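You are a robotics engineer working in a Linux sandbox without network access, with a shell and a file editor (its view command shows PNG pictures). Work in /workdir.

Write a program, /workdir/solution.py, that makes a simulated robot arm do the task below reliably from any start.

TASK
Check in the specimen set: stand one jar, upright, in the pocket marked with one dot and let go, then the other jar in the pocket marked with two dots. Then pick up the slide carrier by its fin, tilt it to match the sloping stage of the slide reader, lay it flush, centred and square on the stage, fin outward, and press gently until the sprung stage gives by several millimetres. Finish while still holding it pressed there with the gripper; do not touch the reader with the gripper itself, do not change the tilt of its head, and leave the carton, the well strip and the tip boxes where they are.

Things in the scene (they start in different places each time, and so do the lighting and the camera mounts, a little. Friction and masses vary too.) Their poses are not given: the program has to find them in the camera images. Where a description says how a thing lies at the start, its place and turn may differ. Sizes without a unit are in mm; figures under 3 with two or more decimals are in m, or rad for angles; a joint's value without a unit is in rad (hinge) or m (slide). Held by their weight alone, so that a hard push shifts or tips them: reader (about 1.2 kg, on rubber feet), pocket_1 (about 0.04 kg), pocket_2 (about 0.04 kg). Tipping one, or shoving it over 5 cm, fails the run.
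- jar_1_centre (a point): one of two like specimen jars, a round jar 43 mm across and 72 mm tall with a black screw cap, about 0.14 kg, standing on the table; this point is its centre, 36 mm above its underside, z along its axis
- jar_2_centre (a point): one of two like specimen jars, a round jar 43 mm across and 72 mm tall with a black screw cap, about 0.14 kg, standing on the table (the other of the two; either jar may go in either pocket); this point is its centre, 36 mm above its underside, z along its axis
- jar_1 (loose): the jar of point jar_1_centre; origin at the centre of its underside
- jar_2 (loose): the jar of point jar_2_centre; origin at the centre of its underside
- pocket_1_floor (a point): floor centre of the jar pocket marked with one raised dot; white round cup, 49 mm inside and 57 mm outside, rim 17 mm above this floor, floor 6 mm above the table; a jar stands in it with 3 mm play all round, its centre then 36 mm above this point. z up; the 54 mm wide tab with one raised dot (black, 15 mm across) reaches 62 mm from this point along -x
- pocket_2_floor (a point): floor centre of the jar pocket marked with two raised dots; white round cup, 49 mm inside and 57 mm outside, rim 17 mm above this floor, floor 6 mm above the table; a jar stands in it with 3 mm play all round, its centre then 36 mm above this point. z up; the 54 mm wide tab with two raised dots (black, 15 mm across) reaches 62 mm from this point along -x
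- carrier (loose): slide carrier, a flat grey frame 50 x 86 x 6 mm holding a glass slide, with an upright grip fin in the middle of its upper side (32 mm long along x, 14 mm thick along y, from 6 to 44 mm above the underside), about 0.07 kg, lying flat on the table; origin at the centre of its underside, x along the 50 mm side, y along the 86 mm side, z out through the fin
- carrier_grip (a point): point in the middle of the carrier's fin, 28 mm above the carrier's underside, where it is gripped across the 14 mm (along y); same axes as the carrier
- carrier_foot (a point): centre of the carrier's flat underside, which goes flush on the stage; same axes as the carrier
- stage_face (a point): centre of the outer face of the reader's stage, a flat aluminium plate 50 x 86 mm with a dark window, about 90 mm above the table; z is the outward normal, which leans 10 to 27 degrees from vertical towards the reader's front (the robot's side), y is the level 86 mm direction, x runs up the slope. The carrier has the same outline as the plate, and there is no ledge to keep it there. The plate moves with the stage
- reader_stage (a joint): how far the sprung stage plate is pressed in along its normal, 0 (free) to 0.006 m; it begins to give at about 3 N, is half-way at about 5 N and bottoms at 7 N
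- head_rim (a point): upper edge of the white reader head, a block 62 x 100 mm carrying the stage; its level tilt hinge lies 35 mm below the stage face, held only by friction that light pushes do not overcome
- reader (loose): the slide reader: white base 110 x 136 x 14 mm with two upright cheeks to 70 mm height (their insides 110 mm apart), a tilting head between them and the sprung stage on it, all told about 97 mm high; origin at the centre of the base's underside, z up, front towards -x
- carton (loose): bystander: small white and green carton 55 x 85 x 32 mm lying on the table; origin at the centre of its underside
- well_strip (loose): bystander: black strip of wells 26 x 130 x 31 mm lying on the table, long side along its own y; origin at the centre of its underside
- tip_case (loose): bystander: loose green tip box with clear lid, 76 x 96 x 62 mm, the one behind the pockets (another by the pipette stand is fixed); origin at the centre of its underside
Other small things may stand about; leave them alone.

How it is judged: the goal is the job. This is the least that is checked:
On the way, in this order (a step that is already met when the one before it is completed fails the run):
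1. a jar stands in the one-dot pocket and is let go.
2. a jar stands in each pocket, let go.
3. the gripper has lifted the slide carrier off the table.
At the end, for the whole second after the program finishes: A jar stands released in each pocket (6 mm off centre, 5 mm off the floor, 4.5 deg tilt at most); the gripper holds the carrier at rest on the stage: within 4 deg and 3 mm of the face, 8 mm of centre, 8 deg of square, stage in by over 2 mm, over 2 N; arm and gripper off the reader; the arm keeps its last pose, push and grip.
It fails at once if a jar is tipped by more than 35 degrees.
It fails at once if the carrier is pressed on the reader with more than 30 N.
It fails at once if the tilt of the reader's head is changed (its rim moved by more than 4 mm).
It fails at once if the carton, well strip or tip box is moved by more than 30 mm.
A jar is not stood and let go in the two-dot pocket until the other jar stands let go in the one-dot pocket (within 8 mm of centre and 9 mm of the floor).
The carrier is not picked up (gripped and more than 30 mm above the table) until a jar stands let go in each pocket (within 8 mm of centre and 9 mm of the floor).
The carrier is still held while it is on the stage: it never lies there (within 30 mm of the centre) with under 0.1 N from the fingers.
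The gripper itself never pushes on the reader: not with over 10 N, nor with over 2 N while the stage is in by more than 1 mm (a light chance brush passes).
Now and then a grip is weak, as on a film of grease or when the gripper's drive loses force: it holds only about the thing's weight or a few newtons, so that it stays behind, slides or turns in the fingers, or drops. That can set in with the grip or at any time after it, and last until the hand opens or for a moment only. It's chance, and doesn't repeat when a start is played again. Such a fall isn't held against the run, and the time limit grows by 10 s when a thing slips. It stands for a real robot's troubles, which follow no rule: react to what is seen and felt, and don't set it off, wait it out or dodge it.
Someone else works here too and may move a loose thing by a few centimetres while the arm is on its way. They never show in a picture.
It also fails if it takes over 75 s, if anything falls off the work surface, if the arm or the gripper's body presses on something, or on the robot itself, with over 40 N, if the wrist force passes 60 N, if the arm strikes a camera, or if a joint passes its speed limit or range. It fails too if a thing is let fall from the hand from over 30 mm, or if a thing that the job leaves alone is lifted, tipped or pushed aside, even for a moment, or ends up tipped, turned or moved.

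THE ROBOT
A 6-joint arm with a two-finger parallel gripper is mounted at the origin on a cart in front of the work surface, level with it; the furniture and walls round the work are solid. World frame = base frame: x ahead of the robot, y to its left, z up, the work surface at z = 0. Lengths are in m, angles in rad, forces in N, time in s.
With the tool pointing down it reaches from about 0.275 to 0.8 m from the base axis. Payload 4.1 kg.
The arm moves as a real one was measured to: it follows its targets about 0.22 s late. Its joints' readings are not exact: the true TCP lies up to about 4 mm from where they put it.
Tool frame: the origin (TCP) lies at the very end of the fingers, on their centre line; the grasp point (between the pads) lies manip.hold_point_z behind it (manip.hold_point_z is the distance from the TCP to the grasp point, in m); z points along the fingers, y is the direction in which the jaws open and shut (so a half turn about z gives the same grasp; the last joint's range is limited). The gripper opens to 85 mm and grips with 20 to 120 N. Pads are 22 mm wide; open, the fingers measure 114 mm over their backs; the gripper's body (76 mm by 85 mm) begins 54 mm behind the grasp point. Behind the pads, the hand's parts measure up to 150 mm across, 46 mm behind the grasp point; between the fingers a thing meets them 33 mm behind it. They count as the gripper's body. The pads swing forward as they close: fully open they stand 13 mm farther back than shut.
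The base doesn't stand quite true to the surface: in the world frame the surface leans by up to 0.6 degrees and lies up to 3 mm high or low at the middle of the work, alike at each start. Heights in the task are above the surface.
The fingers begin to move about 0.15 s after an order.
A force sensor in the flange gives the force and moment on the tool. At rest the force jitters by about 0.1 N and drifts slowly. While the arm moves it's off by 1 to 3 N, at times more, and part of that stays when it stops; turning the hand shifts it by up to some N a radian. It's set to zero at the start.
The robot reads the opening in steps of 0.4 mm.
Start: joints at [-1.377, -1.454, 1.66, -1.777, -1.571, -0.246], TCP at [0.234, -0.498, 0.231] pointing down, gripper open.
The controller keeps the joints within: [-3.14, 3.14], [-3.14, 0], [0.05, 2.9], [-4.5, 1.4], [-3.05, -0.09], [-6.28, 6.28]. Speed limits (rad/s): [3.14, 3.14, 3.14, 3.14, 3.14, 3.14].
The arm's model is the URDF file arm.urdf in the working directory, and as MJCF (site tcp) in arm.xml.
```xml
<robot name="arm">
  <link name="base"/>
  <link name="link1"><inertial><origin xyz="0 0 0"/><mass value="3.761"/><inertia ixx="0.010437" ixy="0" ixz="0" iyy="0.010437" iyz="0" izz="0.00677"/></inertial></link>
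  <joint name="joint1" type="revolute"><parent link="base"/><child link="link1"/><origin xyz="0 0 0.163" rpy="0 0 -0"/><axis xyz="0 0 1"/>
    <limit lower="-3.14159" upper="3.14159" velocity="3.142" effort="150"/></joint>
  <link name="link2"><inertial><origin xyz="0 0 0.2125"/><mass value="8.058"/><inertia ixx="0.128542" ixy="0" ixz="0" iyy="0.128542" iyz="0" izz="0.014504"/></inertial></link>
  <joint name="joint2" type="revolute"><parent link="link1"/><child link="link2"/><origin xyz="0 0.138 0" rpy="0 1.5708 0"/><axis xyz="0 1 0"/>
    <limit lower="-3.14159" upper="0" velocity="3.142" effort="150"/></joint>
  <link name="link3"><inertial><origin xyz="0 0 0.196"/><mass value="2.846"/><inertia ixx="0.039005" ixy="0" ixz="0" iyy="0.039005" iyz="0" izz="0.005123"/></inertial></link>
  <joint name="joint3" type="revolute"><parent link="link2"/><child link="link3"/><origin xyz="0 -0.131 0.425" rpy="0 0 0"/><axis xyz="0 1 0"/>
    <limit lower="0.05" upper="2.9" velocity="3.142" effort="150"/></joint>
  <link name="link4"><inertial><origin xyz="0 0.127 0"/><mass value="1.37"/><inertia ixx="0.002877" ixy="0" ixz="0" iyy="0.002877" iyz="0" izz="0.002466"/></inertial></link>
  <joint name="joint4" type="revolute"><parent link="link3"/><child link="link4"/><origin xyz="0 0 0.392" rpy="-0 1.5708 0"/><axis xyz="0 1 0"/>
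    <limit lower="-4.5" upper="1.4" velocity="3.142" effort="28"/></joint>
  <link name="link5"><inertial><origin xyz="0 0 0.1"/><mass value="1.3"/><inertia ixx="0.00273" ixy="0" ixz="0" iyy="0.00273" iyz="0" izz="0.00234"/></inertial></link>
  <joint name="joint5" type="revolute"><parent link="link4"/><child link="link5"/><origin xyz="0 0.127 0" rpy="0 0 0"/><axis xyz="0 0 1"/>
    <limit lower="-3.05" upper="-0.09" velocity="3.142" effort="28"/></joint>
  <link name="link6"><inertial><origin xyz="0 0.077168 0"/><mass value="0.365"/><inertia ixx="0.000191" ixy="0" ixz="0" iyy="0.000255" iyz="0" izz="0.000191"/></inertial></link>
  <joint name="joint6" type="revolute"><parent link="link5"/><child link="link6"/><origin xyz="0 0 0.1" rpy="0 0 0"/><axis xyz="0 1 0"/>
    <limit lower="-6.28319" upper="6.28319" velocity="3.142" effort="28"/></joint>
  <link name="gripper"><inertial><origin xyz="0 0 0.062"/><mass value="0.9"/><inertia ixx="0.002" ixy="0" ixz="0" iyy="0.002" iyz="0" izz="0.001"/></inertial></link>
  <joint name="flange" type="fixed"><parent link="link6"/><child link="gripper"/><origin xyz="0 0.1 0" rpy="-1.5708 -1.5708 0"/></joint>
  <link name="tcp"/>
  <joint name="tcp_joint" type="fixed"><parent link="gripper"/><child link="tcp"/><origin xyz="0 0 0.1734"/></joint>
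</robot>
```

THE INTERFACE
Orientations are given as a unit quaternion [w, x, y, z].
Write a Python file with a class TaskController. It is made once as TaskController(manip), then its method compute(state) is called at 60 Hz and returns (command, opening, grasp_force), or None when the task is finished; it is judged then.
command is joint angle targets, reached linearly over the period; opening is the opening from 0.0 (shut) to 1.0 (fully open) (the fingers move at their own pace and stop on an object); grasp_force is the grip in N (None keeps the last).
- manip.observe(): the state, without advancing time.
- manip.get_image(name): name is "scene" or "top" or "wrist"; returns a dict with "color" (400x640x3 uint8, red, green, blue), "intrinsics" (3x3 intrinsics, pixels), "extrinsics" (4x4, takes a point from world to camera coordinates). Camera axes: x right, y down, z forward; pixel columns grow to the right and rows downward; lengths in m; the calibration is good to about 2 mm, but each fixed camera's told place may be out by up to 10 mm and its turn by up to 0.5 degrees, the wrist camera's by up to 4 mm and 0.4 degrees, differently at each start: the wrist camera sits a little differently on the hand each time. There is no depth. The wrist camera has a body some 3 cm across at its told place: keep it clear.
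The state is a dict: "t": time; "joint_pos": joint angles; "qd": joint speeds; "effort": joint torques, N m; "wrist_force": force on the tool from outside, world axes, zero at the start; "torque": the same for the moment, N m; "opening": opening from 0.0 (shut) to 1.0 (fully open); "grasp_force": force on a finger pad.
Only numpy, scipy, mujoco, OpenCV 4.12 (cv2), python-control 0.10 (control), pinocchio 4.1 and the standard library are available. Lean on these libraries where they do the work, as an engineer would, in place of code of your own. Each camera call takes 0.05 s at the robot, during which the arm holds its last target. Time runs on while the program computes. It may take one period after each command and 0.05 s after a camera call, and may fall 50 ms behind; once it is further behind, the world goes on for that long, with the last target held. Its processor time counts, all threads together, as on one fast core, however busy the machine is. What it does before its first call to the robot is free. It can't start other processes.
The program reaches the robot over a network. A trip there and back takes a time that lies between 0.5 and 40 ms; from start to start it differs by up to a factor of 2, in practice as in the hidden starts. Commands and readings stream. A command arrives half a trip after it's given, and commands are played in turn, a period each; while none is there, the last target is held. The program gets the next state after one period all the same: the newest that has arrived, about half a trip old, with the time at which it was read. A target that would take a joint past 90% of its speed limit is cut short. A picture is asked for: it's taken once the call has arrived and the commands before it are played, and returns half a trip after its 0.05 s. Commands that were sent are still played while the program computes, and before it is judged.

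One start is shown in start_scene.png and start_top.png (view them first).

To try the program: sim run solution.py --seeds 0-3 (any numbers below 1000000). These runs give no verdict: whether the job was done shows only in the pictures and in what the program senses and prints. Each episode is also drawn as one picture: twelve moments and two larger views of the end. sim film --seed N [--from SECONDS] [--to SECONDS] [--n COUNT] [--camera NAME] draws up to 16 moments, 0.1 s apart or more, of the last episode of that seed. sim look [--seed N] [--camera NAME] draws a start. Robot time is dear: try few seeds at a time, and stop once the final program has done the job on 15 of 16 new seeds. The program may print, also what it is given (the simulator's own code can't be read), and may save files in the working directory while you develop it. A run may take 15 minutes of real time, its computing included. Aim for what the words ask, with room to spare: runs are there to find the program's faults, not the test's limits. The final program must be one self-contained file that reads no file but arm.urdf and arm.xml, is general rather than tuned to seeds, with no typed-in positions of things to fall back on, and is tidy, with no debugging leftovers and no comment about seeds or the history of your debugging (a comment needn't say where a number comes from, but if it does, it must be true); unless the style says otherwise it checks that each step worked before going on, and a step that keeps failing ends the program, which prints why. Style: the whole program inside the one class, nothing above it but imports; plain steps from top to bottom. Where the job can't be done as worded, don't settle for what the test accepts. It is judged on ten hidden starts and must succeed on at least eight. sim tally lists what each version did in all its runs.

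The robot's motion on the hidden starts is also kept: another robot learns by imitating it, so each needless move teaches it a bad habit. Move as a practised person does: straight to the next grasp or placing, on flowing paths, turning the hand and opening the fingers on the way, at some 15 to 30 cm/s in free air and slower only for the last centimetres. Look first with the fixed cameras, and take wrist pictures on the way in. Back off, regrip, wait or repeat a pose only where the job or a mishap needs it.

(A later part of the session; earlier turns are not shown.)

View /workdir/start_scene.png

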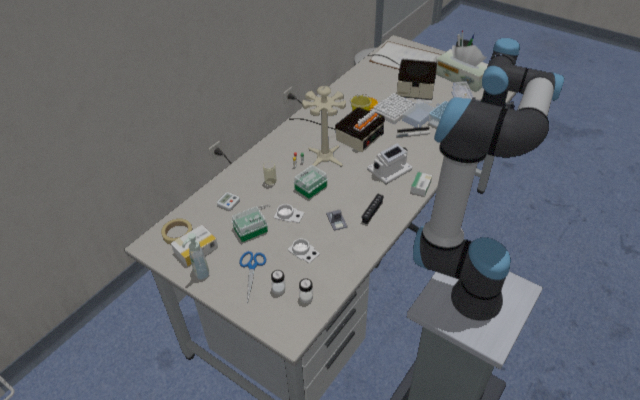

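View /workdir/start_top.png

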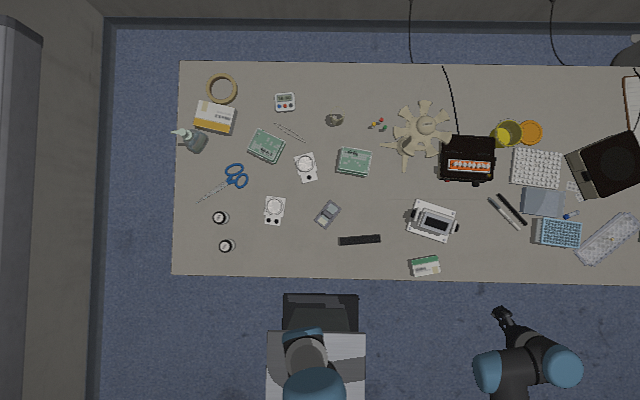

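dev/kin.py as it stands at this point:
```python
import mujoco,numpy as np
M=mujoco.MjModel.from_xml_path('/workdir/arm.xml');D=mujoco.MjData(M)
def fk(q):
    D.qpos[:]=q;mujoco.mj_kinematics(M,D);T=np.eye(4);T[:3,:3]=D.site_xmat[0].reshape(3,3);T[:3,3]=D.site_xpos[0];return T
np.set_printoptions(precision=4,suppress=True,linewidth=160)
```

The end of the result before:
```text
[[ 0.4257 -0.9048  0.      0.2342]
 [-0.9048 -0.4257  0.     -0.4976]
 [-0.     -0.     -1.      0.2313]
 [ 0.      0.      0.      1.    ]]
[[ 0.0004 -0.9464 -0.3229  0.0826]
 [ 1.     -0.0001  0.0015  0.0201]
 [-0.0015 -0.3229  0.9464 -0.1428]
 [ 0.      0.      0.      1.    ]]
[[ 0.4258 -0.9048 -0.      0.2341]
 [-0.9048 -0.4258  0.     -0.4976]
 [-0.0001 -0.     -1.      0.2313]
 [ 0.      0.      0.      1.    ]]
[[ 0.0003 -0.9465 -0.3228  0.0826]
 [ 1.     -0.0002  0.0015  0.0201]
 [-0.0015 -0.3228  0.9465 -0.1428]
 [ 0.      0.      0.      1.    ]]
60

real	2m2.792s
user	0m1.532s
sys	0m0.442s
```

```bash
cd /workdir/dev; cat > rect.py <<'E'
from kin import *
import pickle,glob,cv2
def rect(im,z,x1=0.85,y1=0.55,n=(1100,550),res=0.001):
    P=im['intrinsics']@im['extrinsics'][:3]
    A=np.array([[0,-res,x1],[-res,0,y1],[0,0,z],[0,0,1]])
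    return cv2.warpPerspective(im['color'],P@A,n,flags=cv2.WARP_INVERSE_MAP|cv2.INTER_CUBIC)
if __name__=='__main__':
  o=[]
  for f in sorted(glob.glob('../data/start*'))[::-1]:
    d=pickle.load(open(f,'rb'));o.append(rect(d['top'],0.04))
  o.append(rect(d['scene'],0.0))
  cv2.imwrite('a.png',np.vstack(o)[...,::-1])
E
python rect.py
```

View /workdir/dev/a.png

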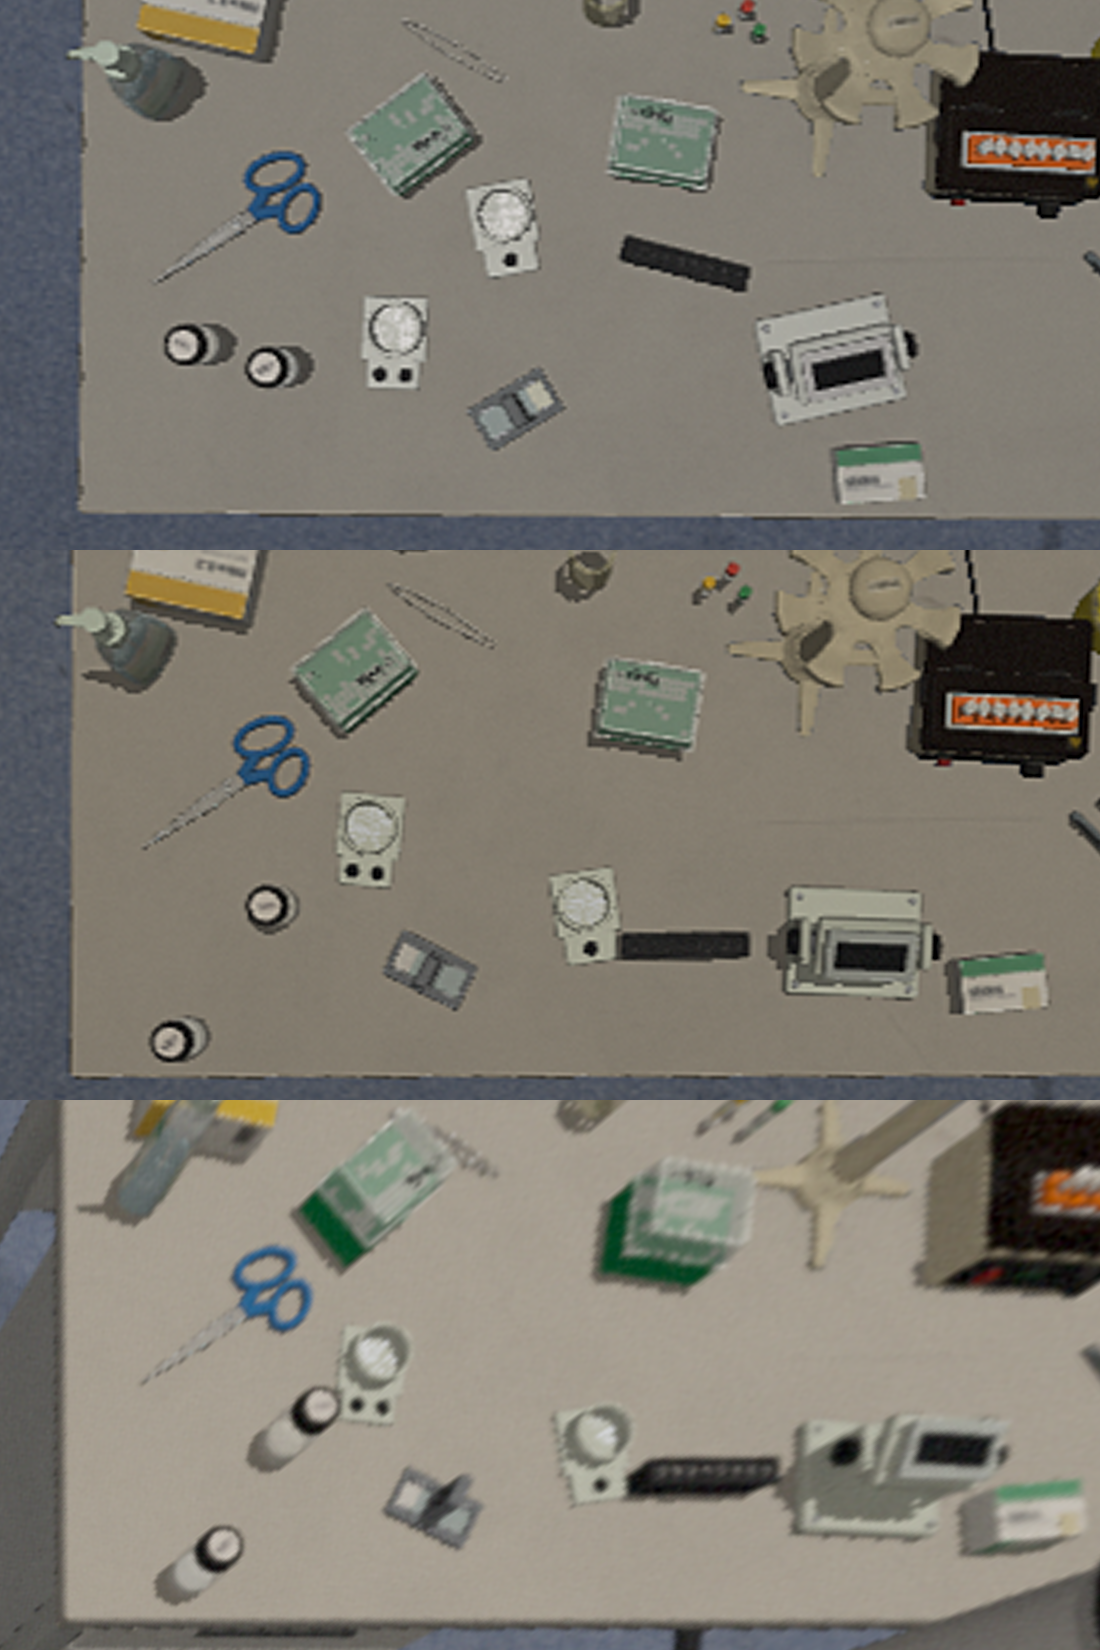

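```bash
cd /workdir; cat > dev/probe1.py <<'E'
import numpy as np, pickle, time, mujoco
from scipy.spatial.transform import Rotation as Ro
class TaskController:
    def __init__(s, m):
        s.m=m; s.M=mujoco.MjModel.from_xml_path('arm.xml'); s.D=mujoco.MjData(s.M); s.g=None; s.ims=[]; s.log=[]; s.o=1.
    def fk(s,q):
        s.D.qpos[:]=q;mujoco.mj_kinematics(s.M,s.D);mujoco.mj_comPos(s.M,s.D);return s.D.site_xpos[0].copy(),s.D.site_xmat[0].reshape(3,3).copy()
    def ik(s,p):
        R=Ro.from_euler('ZYX',[p[3],-p[4],np.pi]).as_matrix();J=np.zeros((6,6))
        for i in range(3):
            x,r=s.fk(s.q);mujoco.mj_jacSite(s.M,s.D,J[:3],J[3:],0)
            s.q=s.q+np.linalg.solve(J,np.r_[p[:3]-x,Ro.from_matrix(R@r.T).as_rotvec()])
    def shot(s,n='wrist'):
        t=s.st['t'];d=s.m.get_image(n);d['st']=s.m.observe();d['name']=n;d['t0']=t;d['q0']=s.st['joint_pos'];s.ims.append(d)
    def go(s,p,mid=False):
        p=np.array(p,float);a=s.p;n=int(60*max(0.7,np.linalg.norm(p[:3]-a[:3])/0.22))
        for i in range(1,n+25):
            u=min(1,i/n);s.p=a+(p-a)*u**3*(10-15*u+6*u*u);s.ik(s.p)
            if mid and i==int(n*.5)+13: s.shot()
            yield
        s.shot()
    def run(s):
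        s.q=s.st['joint_pos'].copy();x,r=s.fk(s.q);s.p=np.r_[x,np.arctan2(r[1,0],r[0,0]),0]
        for n in('top','scene','wrist'):s.shot(n)
        yield from s.go([.44,-.29,.24,.2,.3])
        yield from s.go([.455,-.295,.17,.2,.3])
        yield from s.go([.44,-.16,.2,.2,.1])
        s.o=.5
        yield from s.go([.44,.033,.16,.52,0])
        yield from s.go([.44,.033,.08,.52,0],True)
        yield from s.go([.637,.046,.15,.2,0])
        yield from s.go([.525,.154,.09,.2,0])
        s.o=1
        yield from s.go([.5,.2,.2,.2,0])
        yield from s.go([.483,.278,.18,.2,0],True)
        yield from s.go([.483,.278,.11,.2,0])
        s.shot('top');s.shot('scene')
        pickle.dump((s.ims,s.log),open('data/survey.pkl','wb'))
    def compute(s, st):
        s.st=st
        if s.g is None:s.g=s.run()
        try: next(s.g)
        except StopIteration: return None
        s.log.append((st,s.p.copy(),s.q.copy()))
        return s.q,s.o,40
E
sim run dev/probe1.py --seeds 0; cd dev; python -c "
from kin import *
import pickle,cv2
ims,log=pickle.load(open('../data/survey.pkl','rb'))
w=[i for i in ims if i['name']=='wrist']
for i in w: print(i['t0'],i['st']['t'],np.linalg.inv(i['extrinsics']@fk(i['st']['joint_pos']))[:3,3],np.linalg.inv(i['extrinsics']@fk(i['q0']))[:3,3])
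w=[i['color'] for i in w[1:]]
cv2.imwrite('a.png',np.vstack([np.hstack(w[i:i+3]) for i in (0,3,6,9)])[...,::-1])"
```

View /workdir/dev/a.png

```text
seed 0: ran (14.47 s)
  peaks (forces smoothed over 0.04 s; joint_speed as a share of its limit): {'wrist_N': 1.5, 'joint_speed': 0.39}
seed 0 drawn, picture: /workdir/pics/film_3_0.png
1 run
0.0 0.1833 [ 0.0826  0.0201 -0.1428] [ 0.0826  0.0201 -0.1428]
1.9 1.9667 [ 0.0825  0.0202 -0.1428] [ 0.0826  0.0201 -0.1428]
3.0667 3.125 [ 0.0826  0.0201 -0.1429] [ 0.0826  0.0201 -0.1427]
4.225 4.2917 [ 0.0825  0.0205 -0.1428] [ 0.0826  0.02   -0.1428]
5.575 5.6417 [ 0.0824  0.0204 -0.1428] [ 0.0826  0.02   -0.1427]
6.1917 6.2583 [ 0.0826  0.0201 -0.1529] [ 0.0826  0.0201 -0.1413]
6.8083 6.875 [ 0.0826  0.0201 -0.1429] [ 0.0826  0.0201 -0.1427]
8.225 8.2833 [ 0.0824  0.0201 -0.1427] [ 0.0827  0.0202 -0.1428]
9.4333 9.5 [ 0.0829  0.0204 -0.1429] [ 0.0826  0.02   -0.1427]
10.6 10.6583 [ 0.0827  0.0202 -0.1425] [ 0.0826  0.0201 -0.1428]
11.2083 11.275 [ 0.0828  0.0301 -0.1453] [ 0.0826  0.0186 -0.1424]
11.825 11.8833 [ 0.0826  0.0203 -0.1428] [ 0.0826  0.0201 -0.1428]
12.9833 13.05 [ 0.0826  0.0201 -0.143 ] [ 0.0826  0.0201 -0.1427]
```

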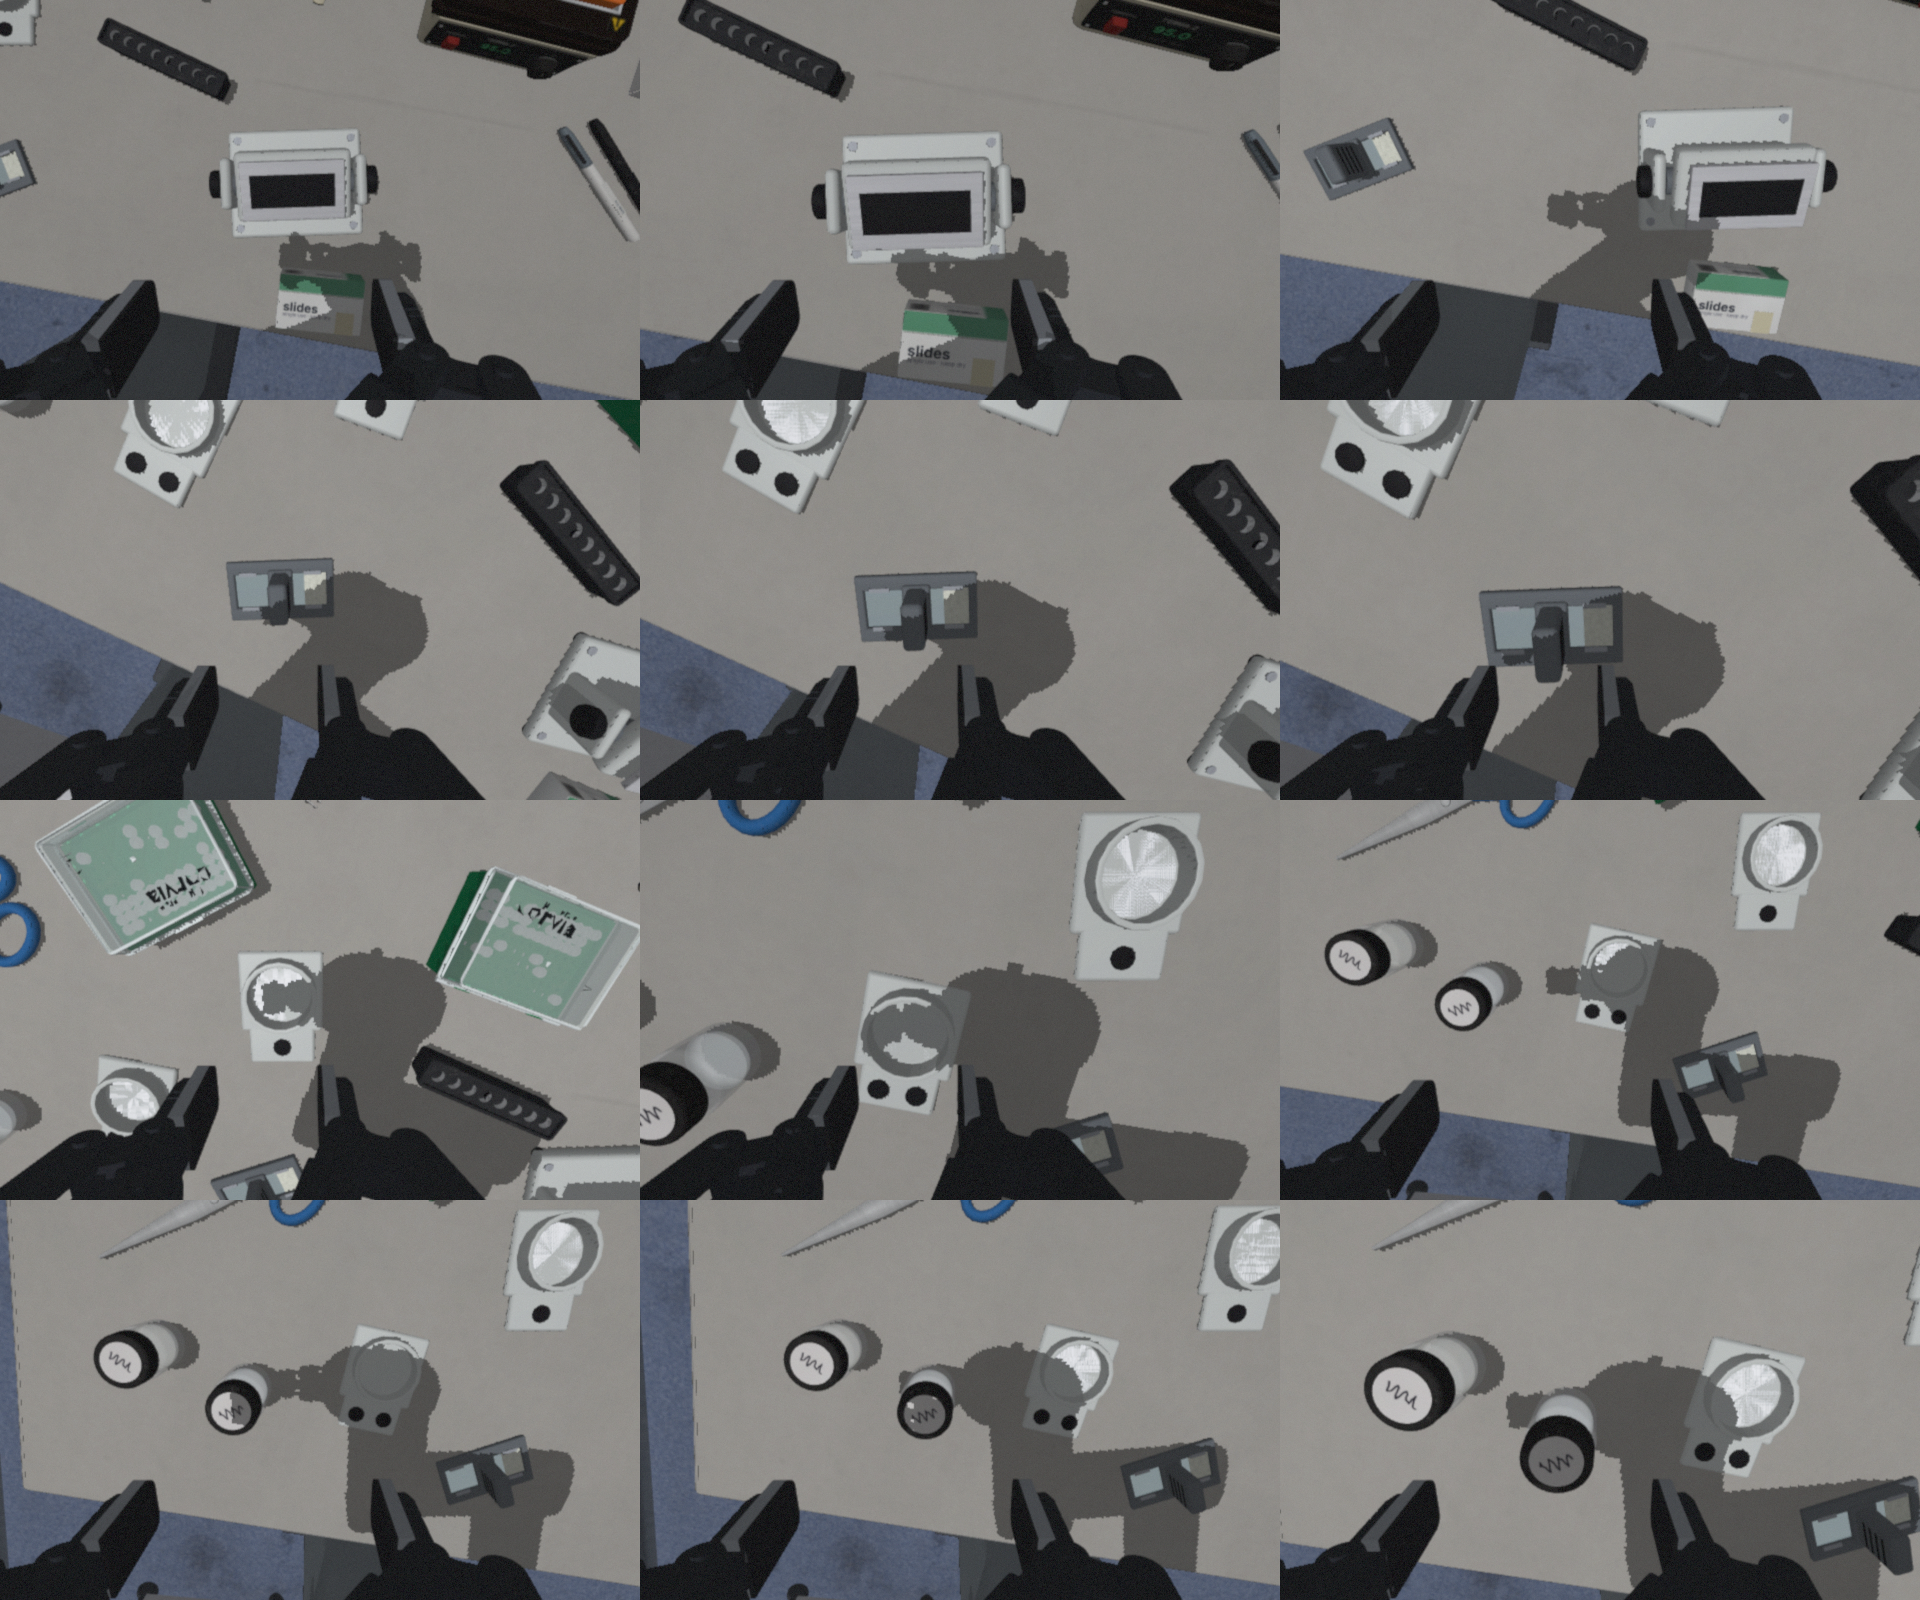

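```bash
cd /workdir/dev; cat > r2.py <<'E'
from kin import *
import pickle,cv2
from scipy.spatial.transform import Rotation as Ro
ims,log=pickle.load(open('../data/survey.pkl','rb'))
w=[i for i in ims if i['name']=='wrist'][1:]
def rect(im,c,yaw,tilt=0,res=.00025,n=600):
    R=Ro.from_euler('ZY',[yaw,-tilt]).as_matrix()
    A=np.zeros((4,3));A[:3,0]=-R[:,1]*res;A[:3,1]=-R[:,0]*res;A[:3,2]=np.array(c)+(R[:,0]+R[:,1])*res*n/2;A[3,2]=1
    o=cv2.warpPerspective(im['color'],im['intrinsics']@im['extrinsics'][:3]@A,(n,n),flags=cv2.WARP_INVERSE_MAP|cv2.INTER_CUBIC)
    o=(255*(o/255.)**.7).astype(np.uint8)
    for i in range(20,n,40):
        for j in range(20,n,40): cv2.circle(o,(i,j),2 if i==300 or j==300 else 1,(255,0,0),-1)
    return o
if __name__=='__main__':
  o=[rect(w[1],[.48,-.29,.09],.2,.3),rect(w[1],[.49,-.29,.014],.2),rect(w[11],[.483,.272,.072],0),
  rect(w[5],[.44,.033,.006],.55),rect(w[7],[.637,.046,.006],.2),rect(w[7],[.525,.154,.006],0),
  rect(w[5],[.44,.033,.044],.55),rect(w[7],[.637,.046,.023],.2),rect(w[11],[.525,.154,.006],0)]
  cv2.imwrite('a.png',np.vstack([np.hstack(o[i:i+3]) for i in (0,3,6)])[...,::-1])
E
python r2.py
```

View /workdir/dev/a.png

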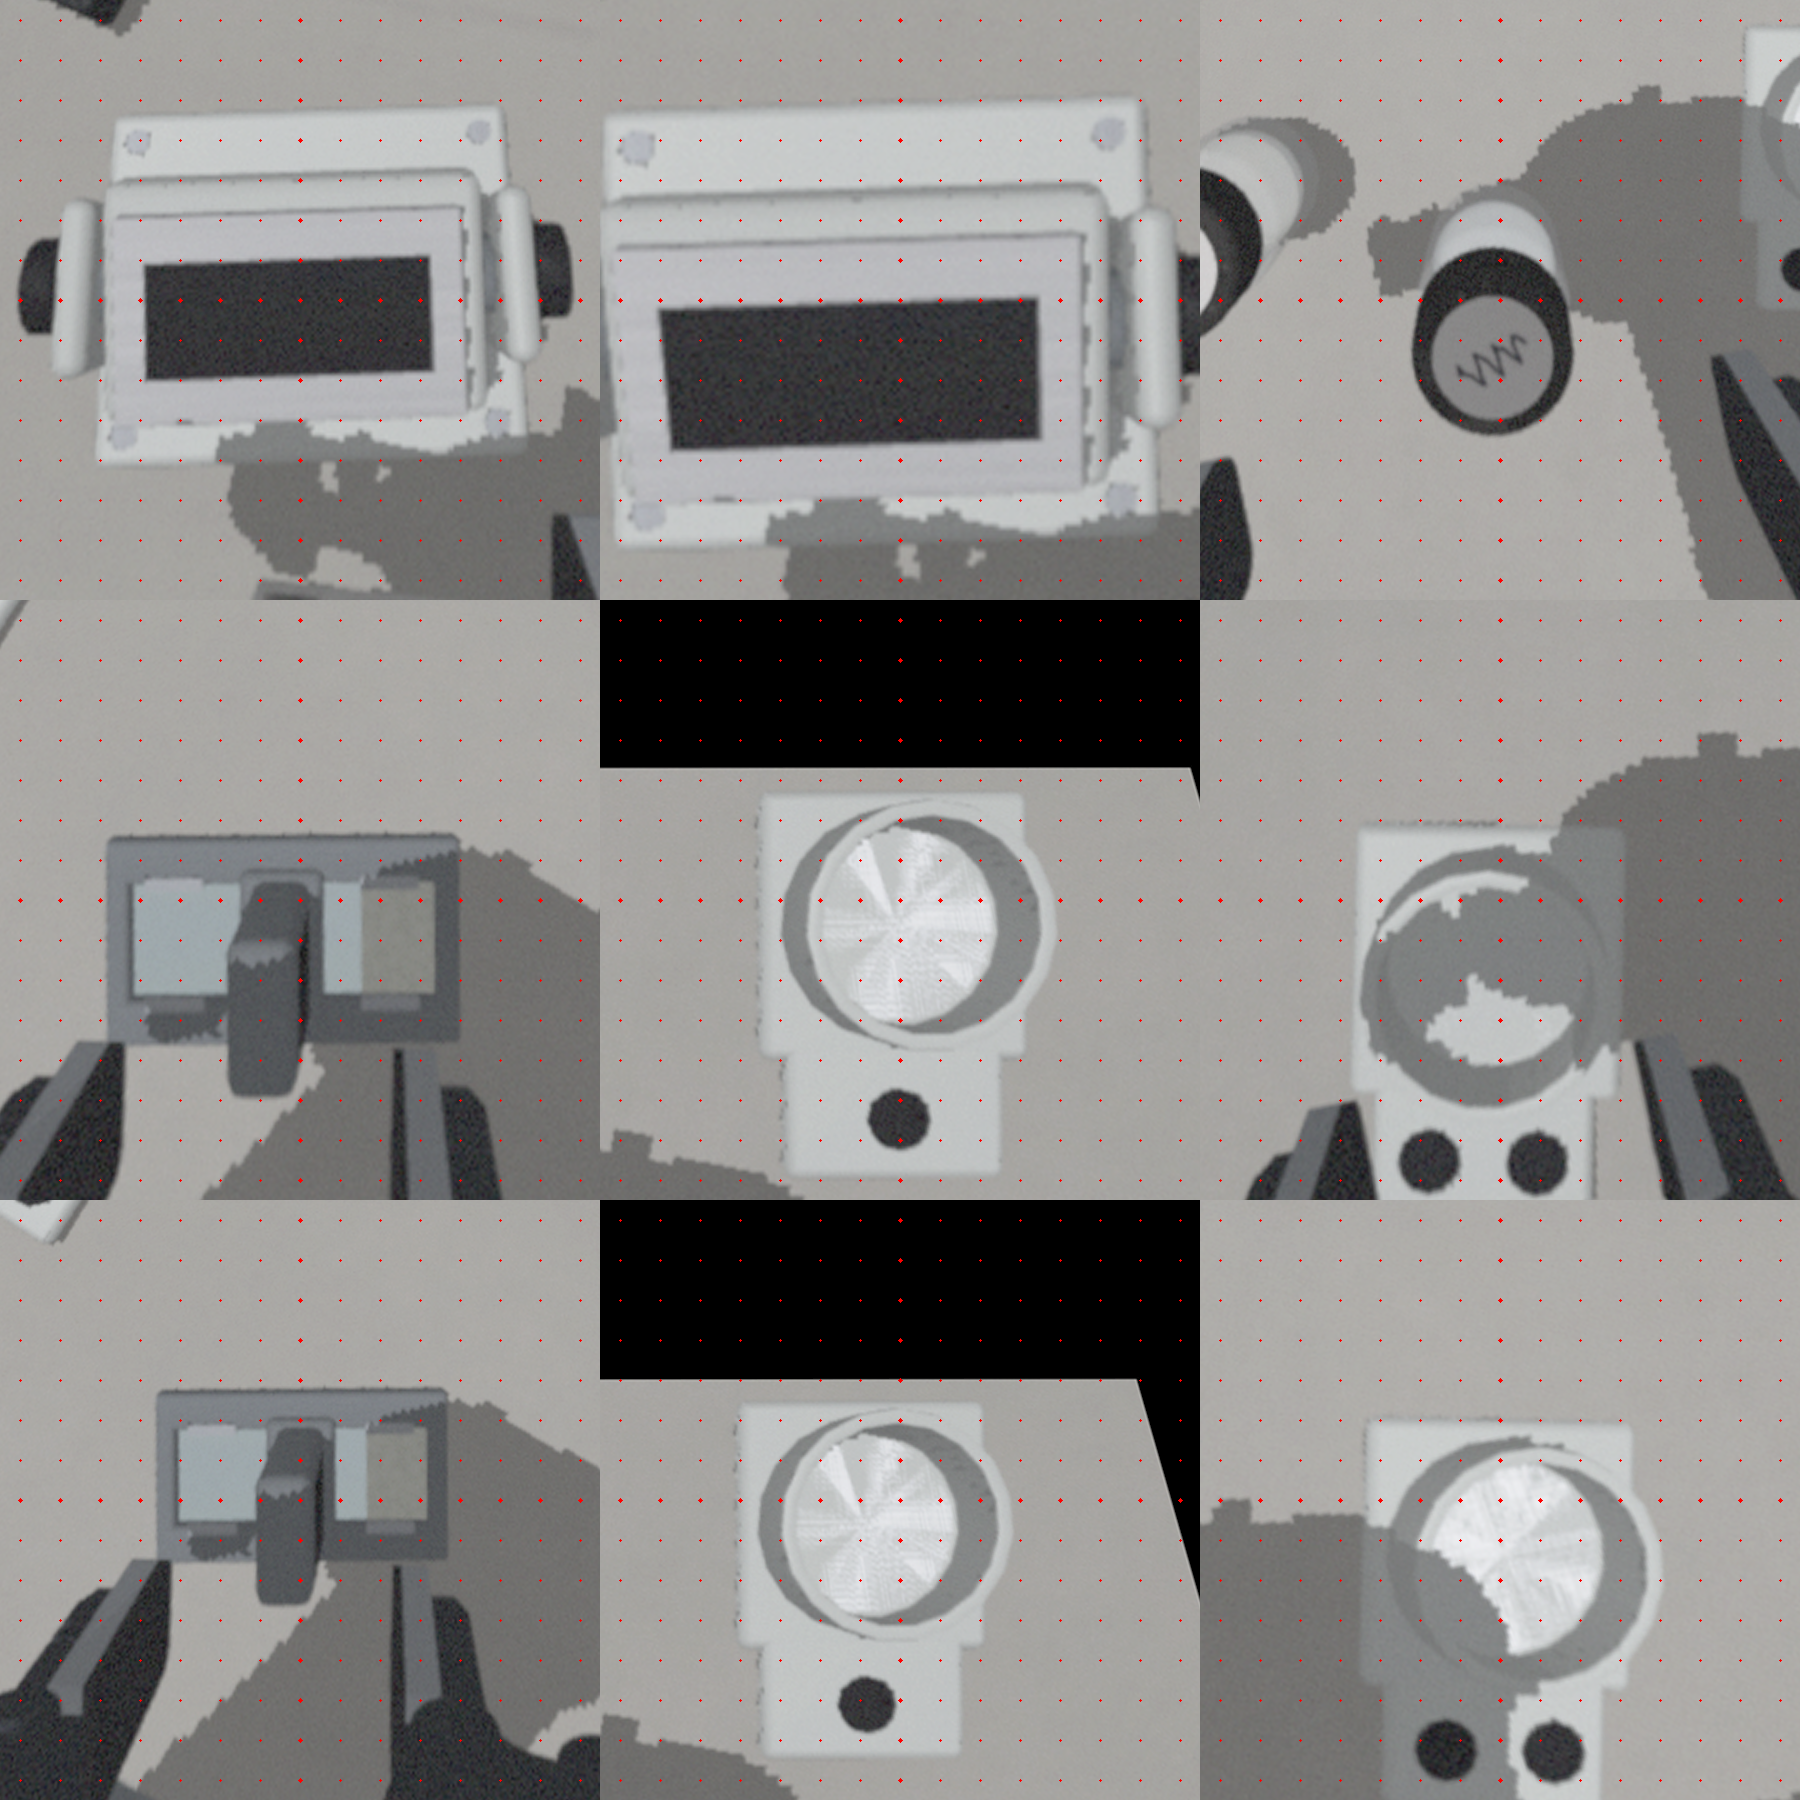

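```bash
cd /workdir; for s in $(seq 0 23); do p=$(sim look --seed $s --camera wrist | cut -d' ' -f2); mv $p data/look/wrist_$s.png; done; cd dev; python -c "import matplotlib; print('mpl')"; cat > r3.py <<'E'
from r2 import *
t=np.array([l[0]['t'] for l in log]);x=np.array([fk(l[0]['joint_pos'])[:3,3] for l in log]);c=np.array([l[1] for l in log]);f=np.array([l[0]['wrist_force'] for l in log])
for i in range(len(t)):
    if 5.55<t[i]<6.9 and i%2==0 or t[i]<2 and i%6==0: print('%.3f'%t[i],c[i,:3]*1000,x[i]*1000,f[i])
o=[]
for im,h,tip in((w[0],.0425,-.013),(w[4],.0213,-.003)):
    P=im['intrinsics']@(im['extrinsics']@fk(im['q0']))[:3]
    a=cv2.resize((255*(im['color']/255.)**.6).astype(np.uint8),None,fx=3,fy=3,interpolation=cv2.INTER_CUBIC)
    for s in(1,-1):
      for X in(.011,-.011):
        for y in(h,h+.0075):
          for z in(tip,tip-.0375):
            u=P@[X,s*y,z,1];u=u[:2]/u[2]*3+1;cv2.circle(a,(int(u[0]),int(u[1])),3,(255,0,0),-1)
    o.append(a[700:]);print(im['st']['opening'])
cv2.imwrite('a.png',np.vstack(o)[...,::-1])
E
python r3.py
```

View /workdir/dev/a.png

```text
mpl
0.000 [ 234.151  -497.6229  231.2829] [ 234.1469 -497.627   231.2827] [0. 0. 0.]
0.283 [ 235.3954 -496.3678  231.3356] [ 234.1632 -497.6274  231.2565] [ 0.0464 -0.2287  0.0774]
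0.383 [ 241.2047 -490.5085  231.5816] [ 234.4591 -497.3678  231.3095] [-0.4875 -0.2976  0.1904]
0.483 [ 253.4471 -478.1605  232.1   ] [ 236.3615 -495.3713  231.3047] [-0.5021 -0.6946 -0.4402]
0.583 [ 272.337  -459.1078  232.9   ] [ 242.1262 -489.752   231.5692] [-2.7752 -0.6116 -1.0083]
0.683 [ 296.8088 -434.4252  233.9363] [ 253.3041 -478.7925  232.0342] [-3.4817 -0.236  -0.0848]
0.783 [ 324.8917 -406.1003  235.1255] [ 270.4749 -462.0727  232.8385] [-4.0291 -0.5346 -0.0617]
0.883 [ 354.0843 -376.6561  236.3617] [ 292.932  -440.1532  233.8374] [-4.5255 -1.457  -1.3846]
0.983 [ 381.7293 -348.7728  237.5324] [ 319.0394 -414.4852  234.8397] [-5.4898 -1.4633 -2.2457]
1.083 [ 405.3878 -324.9105  238.5343] [ 346.5286 -387.1149  235.9603] [-5.6834  0.7578 -0.432 ]
1.183 [ 423.2139 -306.9308  239.2892] [ 373.0155 -360.3388  236.9554] [-5.7769 -1.9175 -1.2229]
1.283 [ 434.3293 -295.7196  239.7599] [ 396.2707 -336.4753  237.9407] [-8.2197 -1.8999 -1.1796]
1.383 [ 439.1978 -290.8091  239.966 ] [ 414.5331 -317.317   238.695 ] [-6.5662 -1.136  -1.6721]
1.483 [ 440. -290.  240.] [ 427.0804 -304.0189  239.3068] [-7.3616 -3.0451 -1.4573]
1.583 [ 440. -290.  240.] [ 434.1741 -296.3475  239.6805] [-7.7847 -3.2442 -1.65  ]
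1.683 [ 440. -290.  240.] [ 437.5319 -292.7308  239.8339] [-8.4211 -3.9575 -2.182 ]
1.783 [ 440. -290.  240.] [ 438.9754 -291.1243  239.9037] [-8.8584 -4.1239 -2.3585]
1.883 [ 440. -290.  240.] [ 439.6145 -290.4334  240.0181] [-8.0211 -4.4466 -2.1923]
5.575 [440.      33.     159.9896] [440.0756  32.1726 160.1907] [-9.3779 -6.9964 -0.2495]
5.675 [440.      33.     159.7388] [440.031   32.6589 160.0813] [-9.1504 -7.0964 -0.0299]
5.708 [440.      33.     158.8798] [440.0363  32.758  160.0477] [-9.2574 -7.3512 -0.096 ]
5.742 [440.      33.     157.1605] [440.0193  32.8142 160.0316] [-9.1527 -7.1986  0.0166]
5.775 [440.      33.     154.4416] [440.0184  32.8681 159.9563] [-9.3323 -7.2383  0.1944]
5.808 [440.      33.     150.6826] [440.0242  32.9222 159.8016] [-9.2597 -6.8565  0.0611]
5.842 [440.      33.     145.9275] [440.0809  32.9105 159.4452] [-9.0262 -7.2752  0.1497]
5.875 [440.     33.    140.291] [440.1072  32.9066 158.6676] [-9.1122 -7.3088  0.7691]
5.908 [440.      33.     133.9439] [440.1149  32.9219 157.3222] [-9.2669 -7.252   0.7935]
5.942 [440.      33.     127.0998] [440.1707  32.9397 155.3856] [-8.8044 -7.0051  0.9398]
5.975 [440.  33. 120.] [440.2716  32.924  152.8359] [-9.1317 -7.1854  1.5623]
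6.008 [440.      33.     112.9002] [440.3402  32.9271 149.5418] [-9.2536 -6.1955  1.283 ]
6.042 [440.      33.     106.0561] [440.4148  32.8953 145.4739] [-8.9045 -7.0797  1.3008]
6.075 [440.     33.     99.709] [440.4892  32.8862 140.8307] [-9.4679 -6.0487  0.9815]
6.108 [440.      33.      94.0725] [440.5733  32.8854 135.5769] [-9.2746 -6.6013  0.9423]
6.142 [440.      33.      89.3174] [440.63    32.834  129.9165] [-9.8864 -6.5784  0.8117]
6.175 [440.      33.      85.5584] [440.6517  32.8408 123.991 ] [-9.9812 -7.1526  1.4704]
6.275 [440.      33.      82.8395] [440.5634  32.8584 106.7621] [-10.1989  -6.8542  -0.57  ]
6.308 [440.      33.      81.1202] [440.3921  32.9093 101.9946] [-10.3397  -7.3984  -0.9461]
6.342 [440.      33.      80.2612] [440.3091  32.922   98.053 ] [-9.7024 -7.0371 -0.2746]
6.375 [440.      33.      80.0104] [440.2828  32.9042  94.6908] [-8.9047 -6.9226 -0.5753]
6.408 [440.  33.  80.] [440.2293  32.9514  91.7109] [-9.5531 -6.9321 -0.3998]
6.442 [440.  33.  80.] [440.1574  32.9636  89.1747] [-9.7183 -6.71   -0.7895]
6.475 [440.  33.  80.] [440.1167  32.9541  87.069 ] [-9.8236 -6.5683 -0.0715]
6.508 [440.  33.  80.] [440.0718  32.9498  85.3619] [-10.3942  -7.1802  -0.4029]
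6.542 [440.  33.  80.] [440.0245  32.9916  84.0432] [-9.8099 -7.206  -0.2169]
6.575 [440.  33.  80.] [440.0618  32.9757  83.1058] [-9.7785 -6.9063 -0.1589]
6.608 [440.  33.  80.] [440.0144  33.001   82.3151] [-9.5503 -6.7619 -0.2586]
6.642 [440.  33.  80.] [439.9724  32.9923  81.7046] [-9.3324 -6.8751  0.1169]
6.675 [440.  33.  80.] [439.999   33.0164  81.2677] [-9.4401 -6.6268  0.2073]
6.708 [440.  33.  80.] [440.0004  32.9976  80.9418] [-9.2581 -6.5143  0.0342]
6.742 [440.  33.  80.] [439.9793  33.02    80.6726] [-9.4729 -6.5385  0.0452]
6.775 [440.  33.  80.] [439.9884  32.9932  80.5072] [-9.5279 -6.7479  0.0001]
6.808 [440.0104  33.0007  80.0037] [440.0123  32.9963  80.4011] [-9.4791 -6.8244 -0.0513]
0.9990632318501171
0.5016393442622951
```

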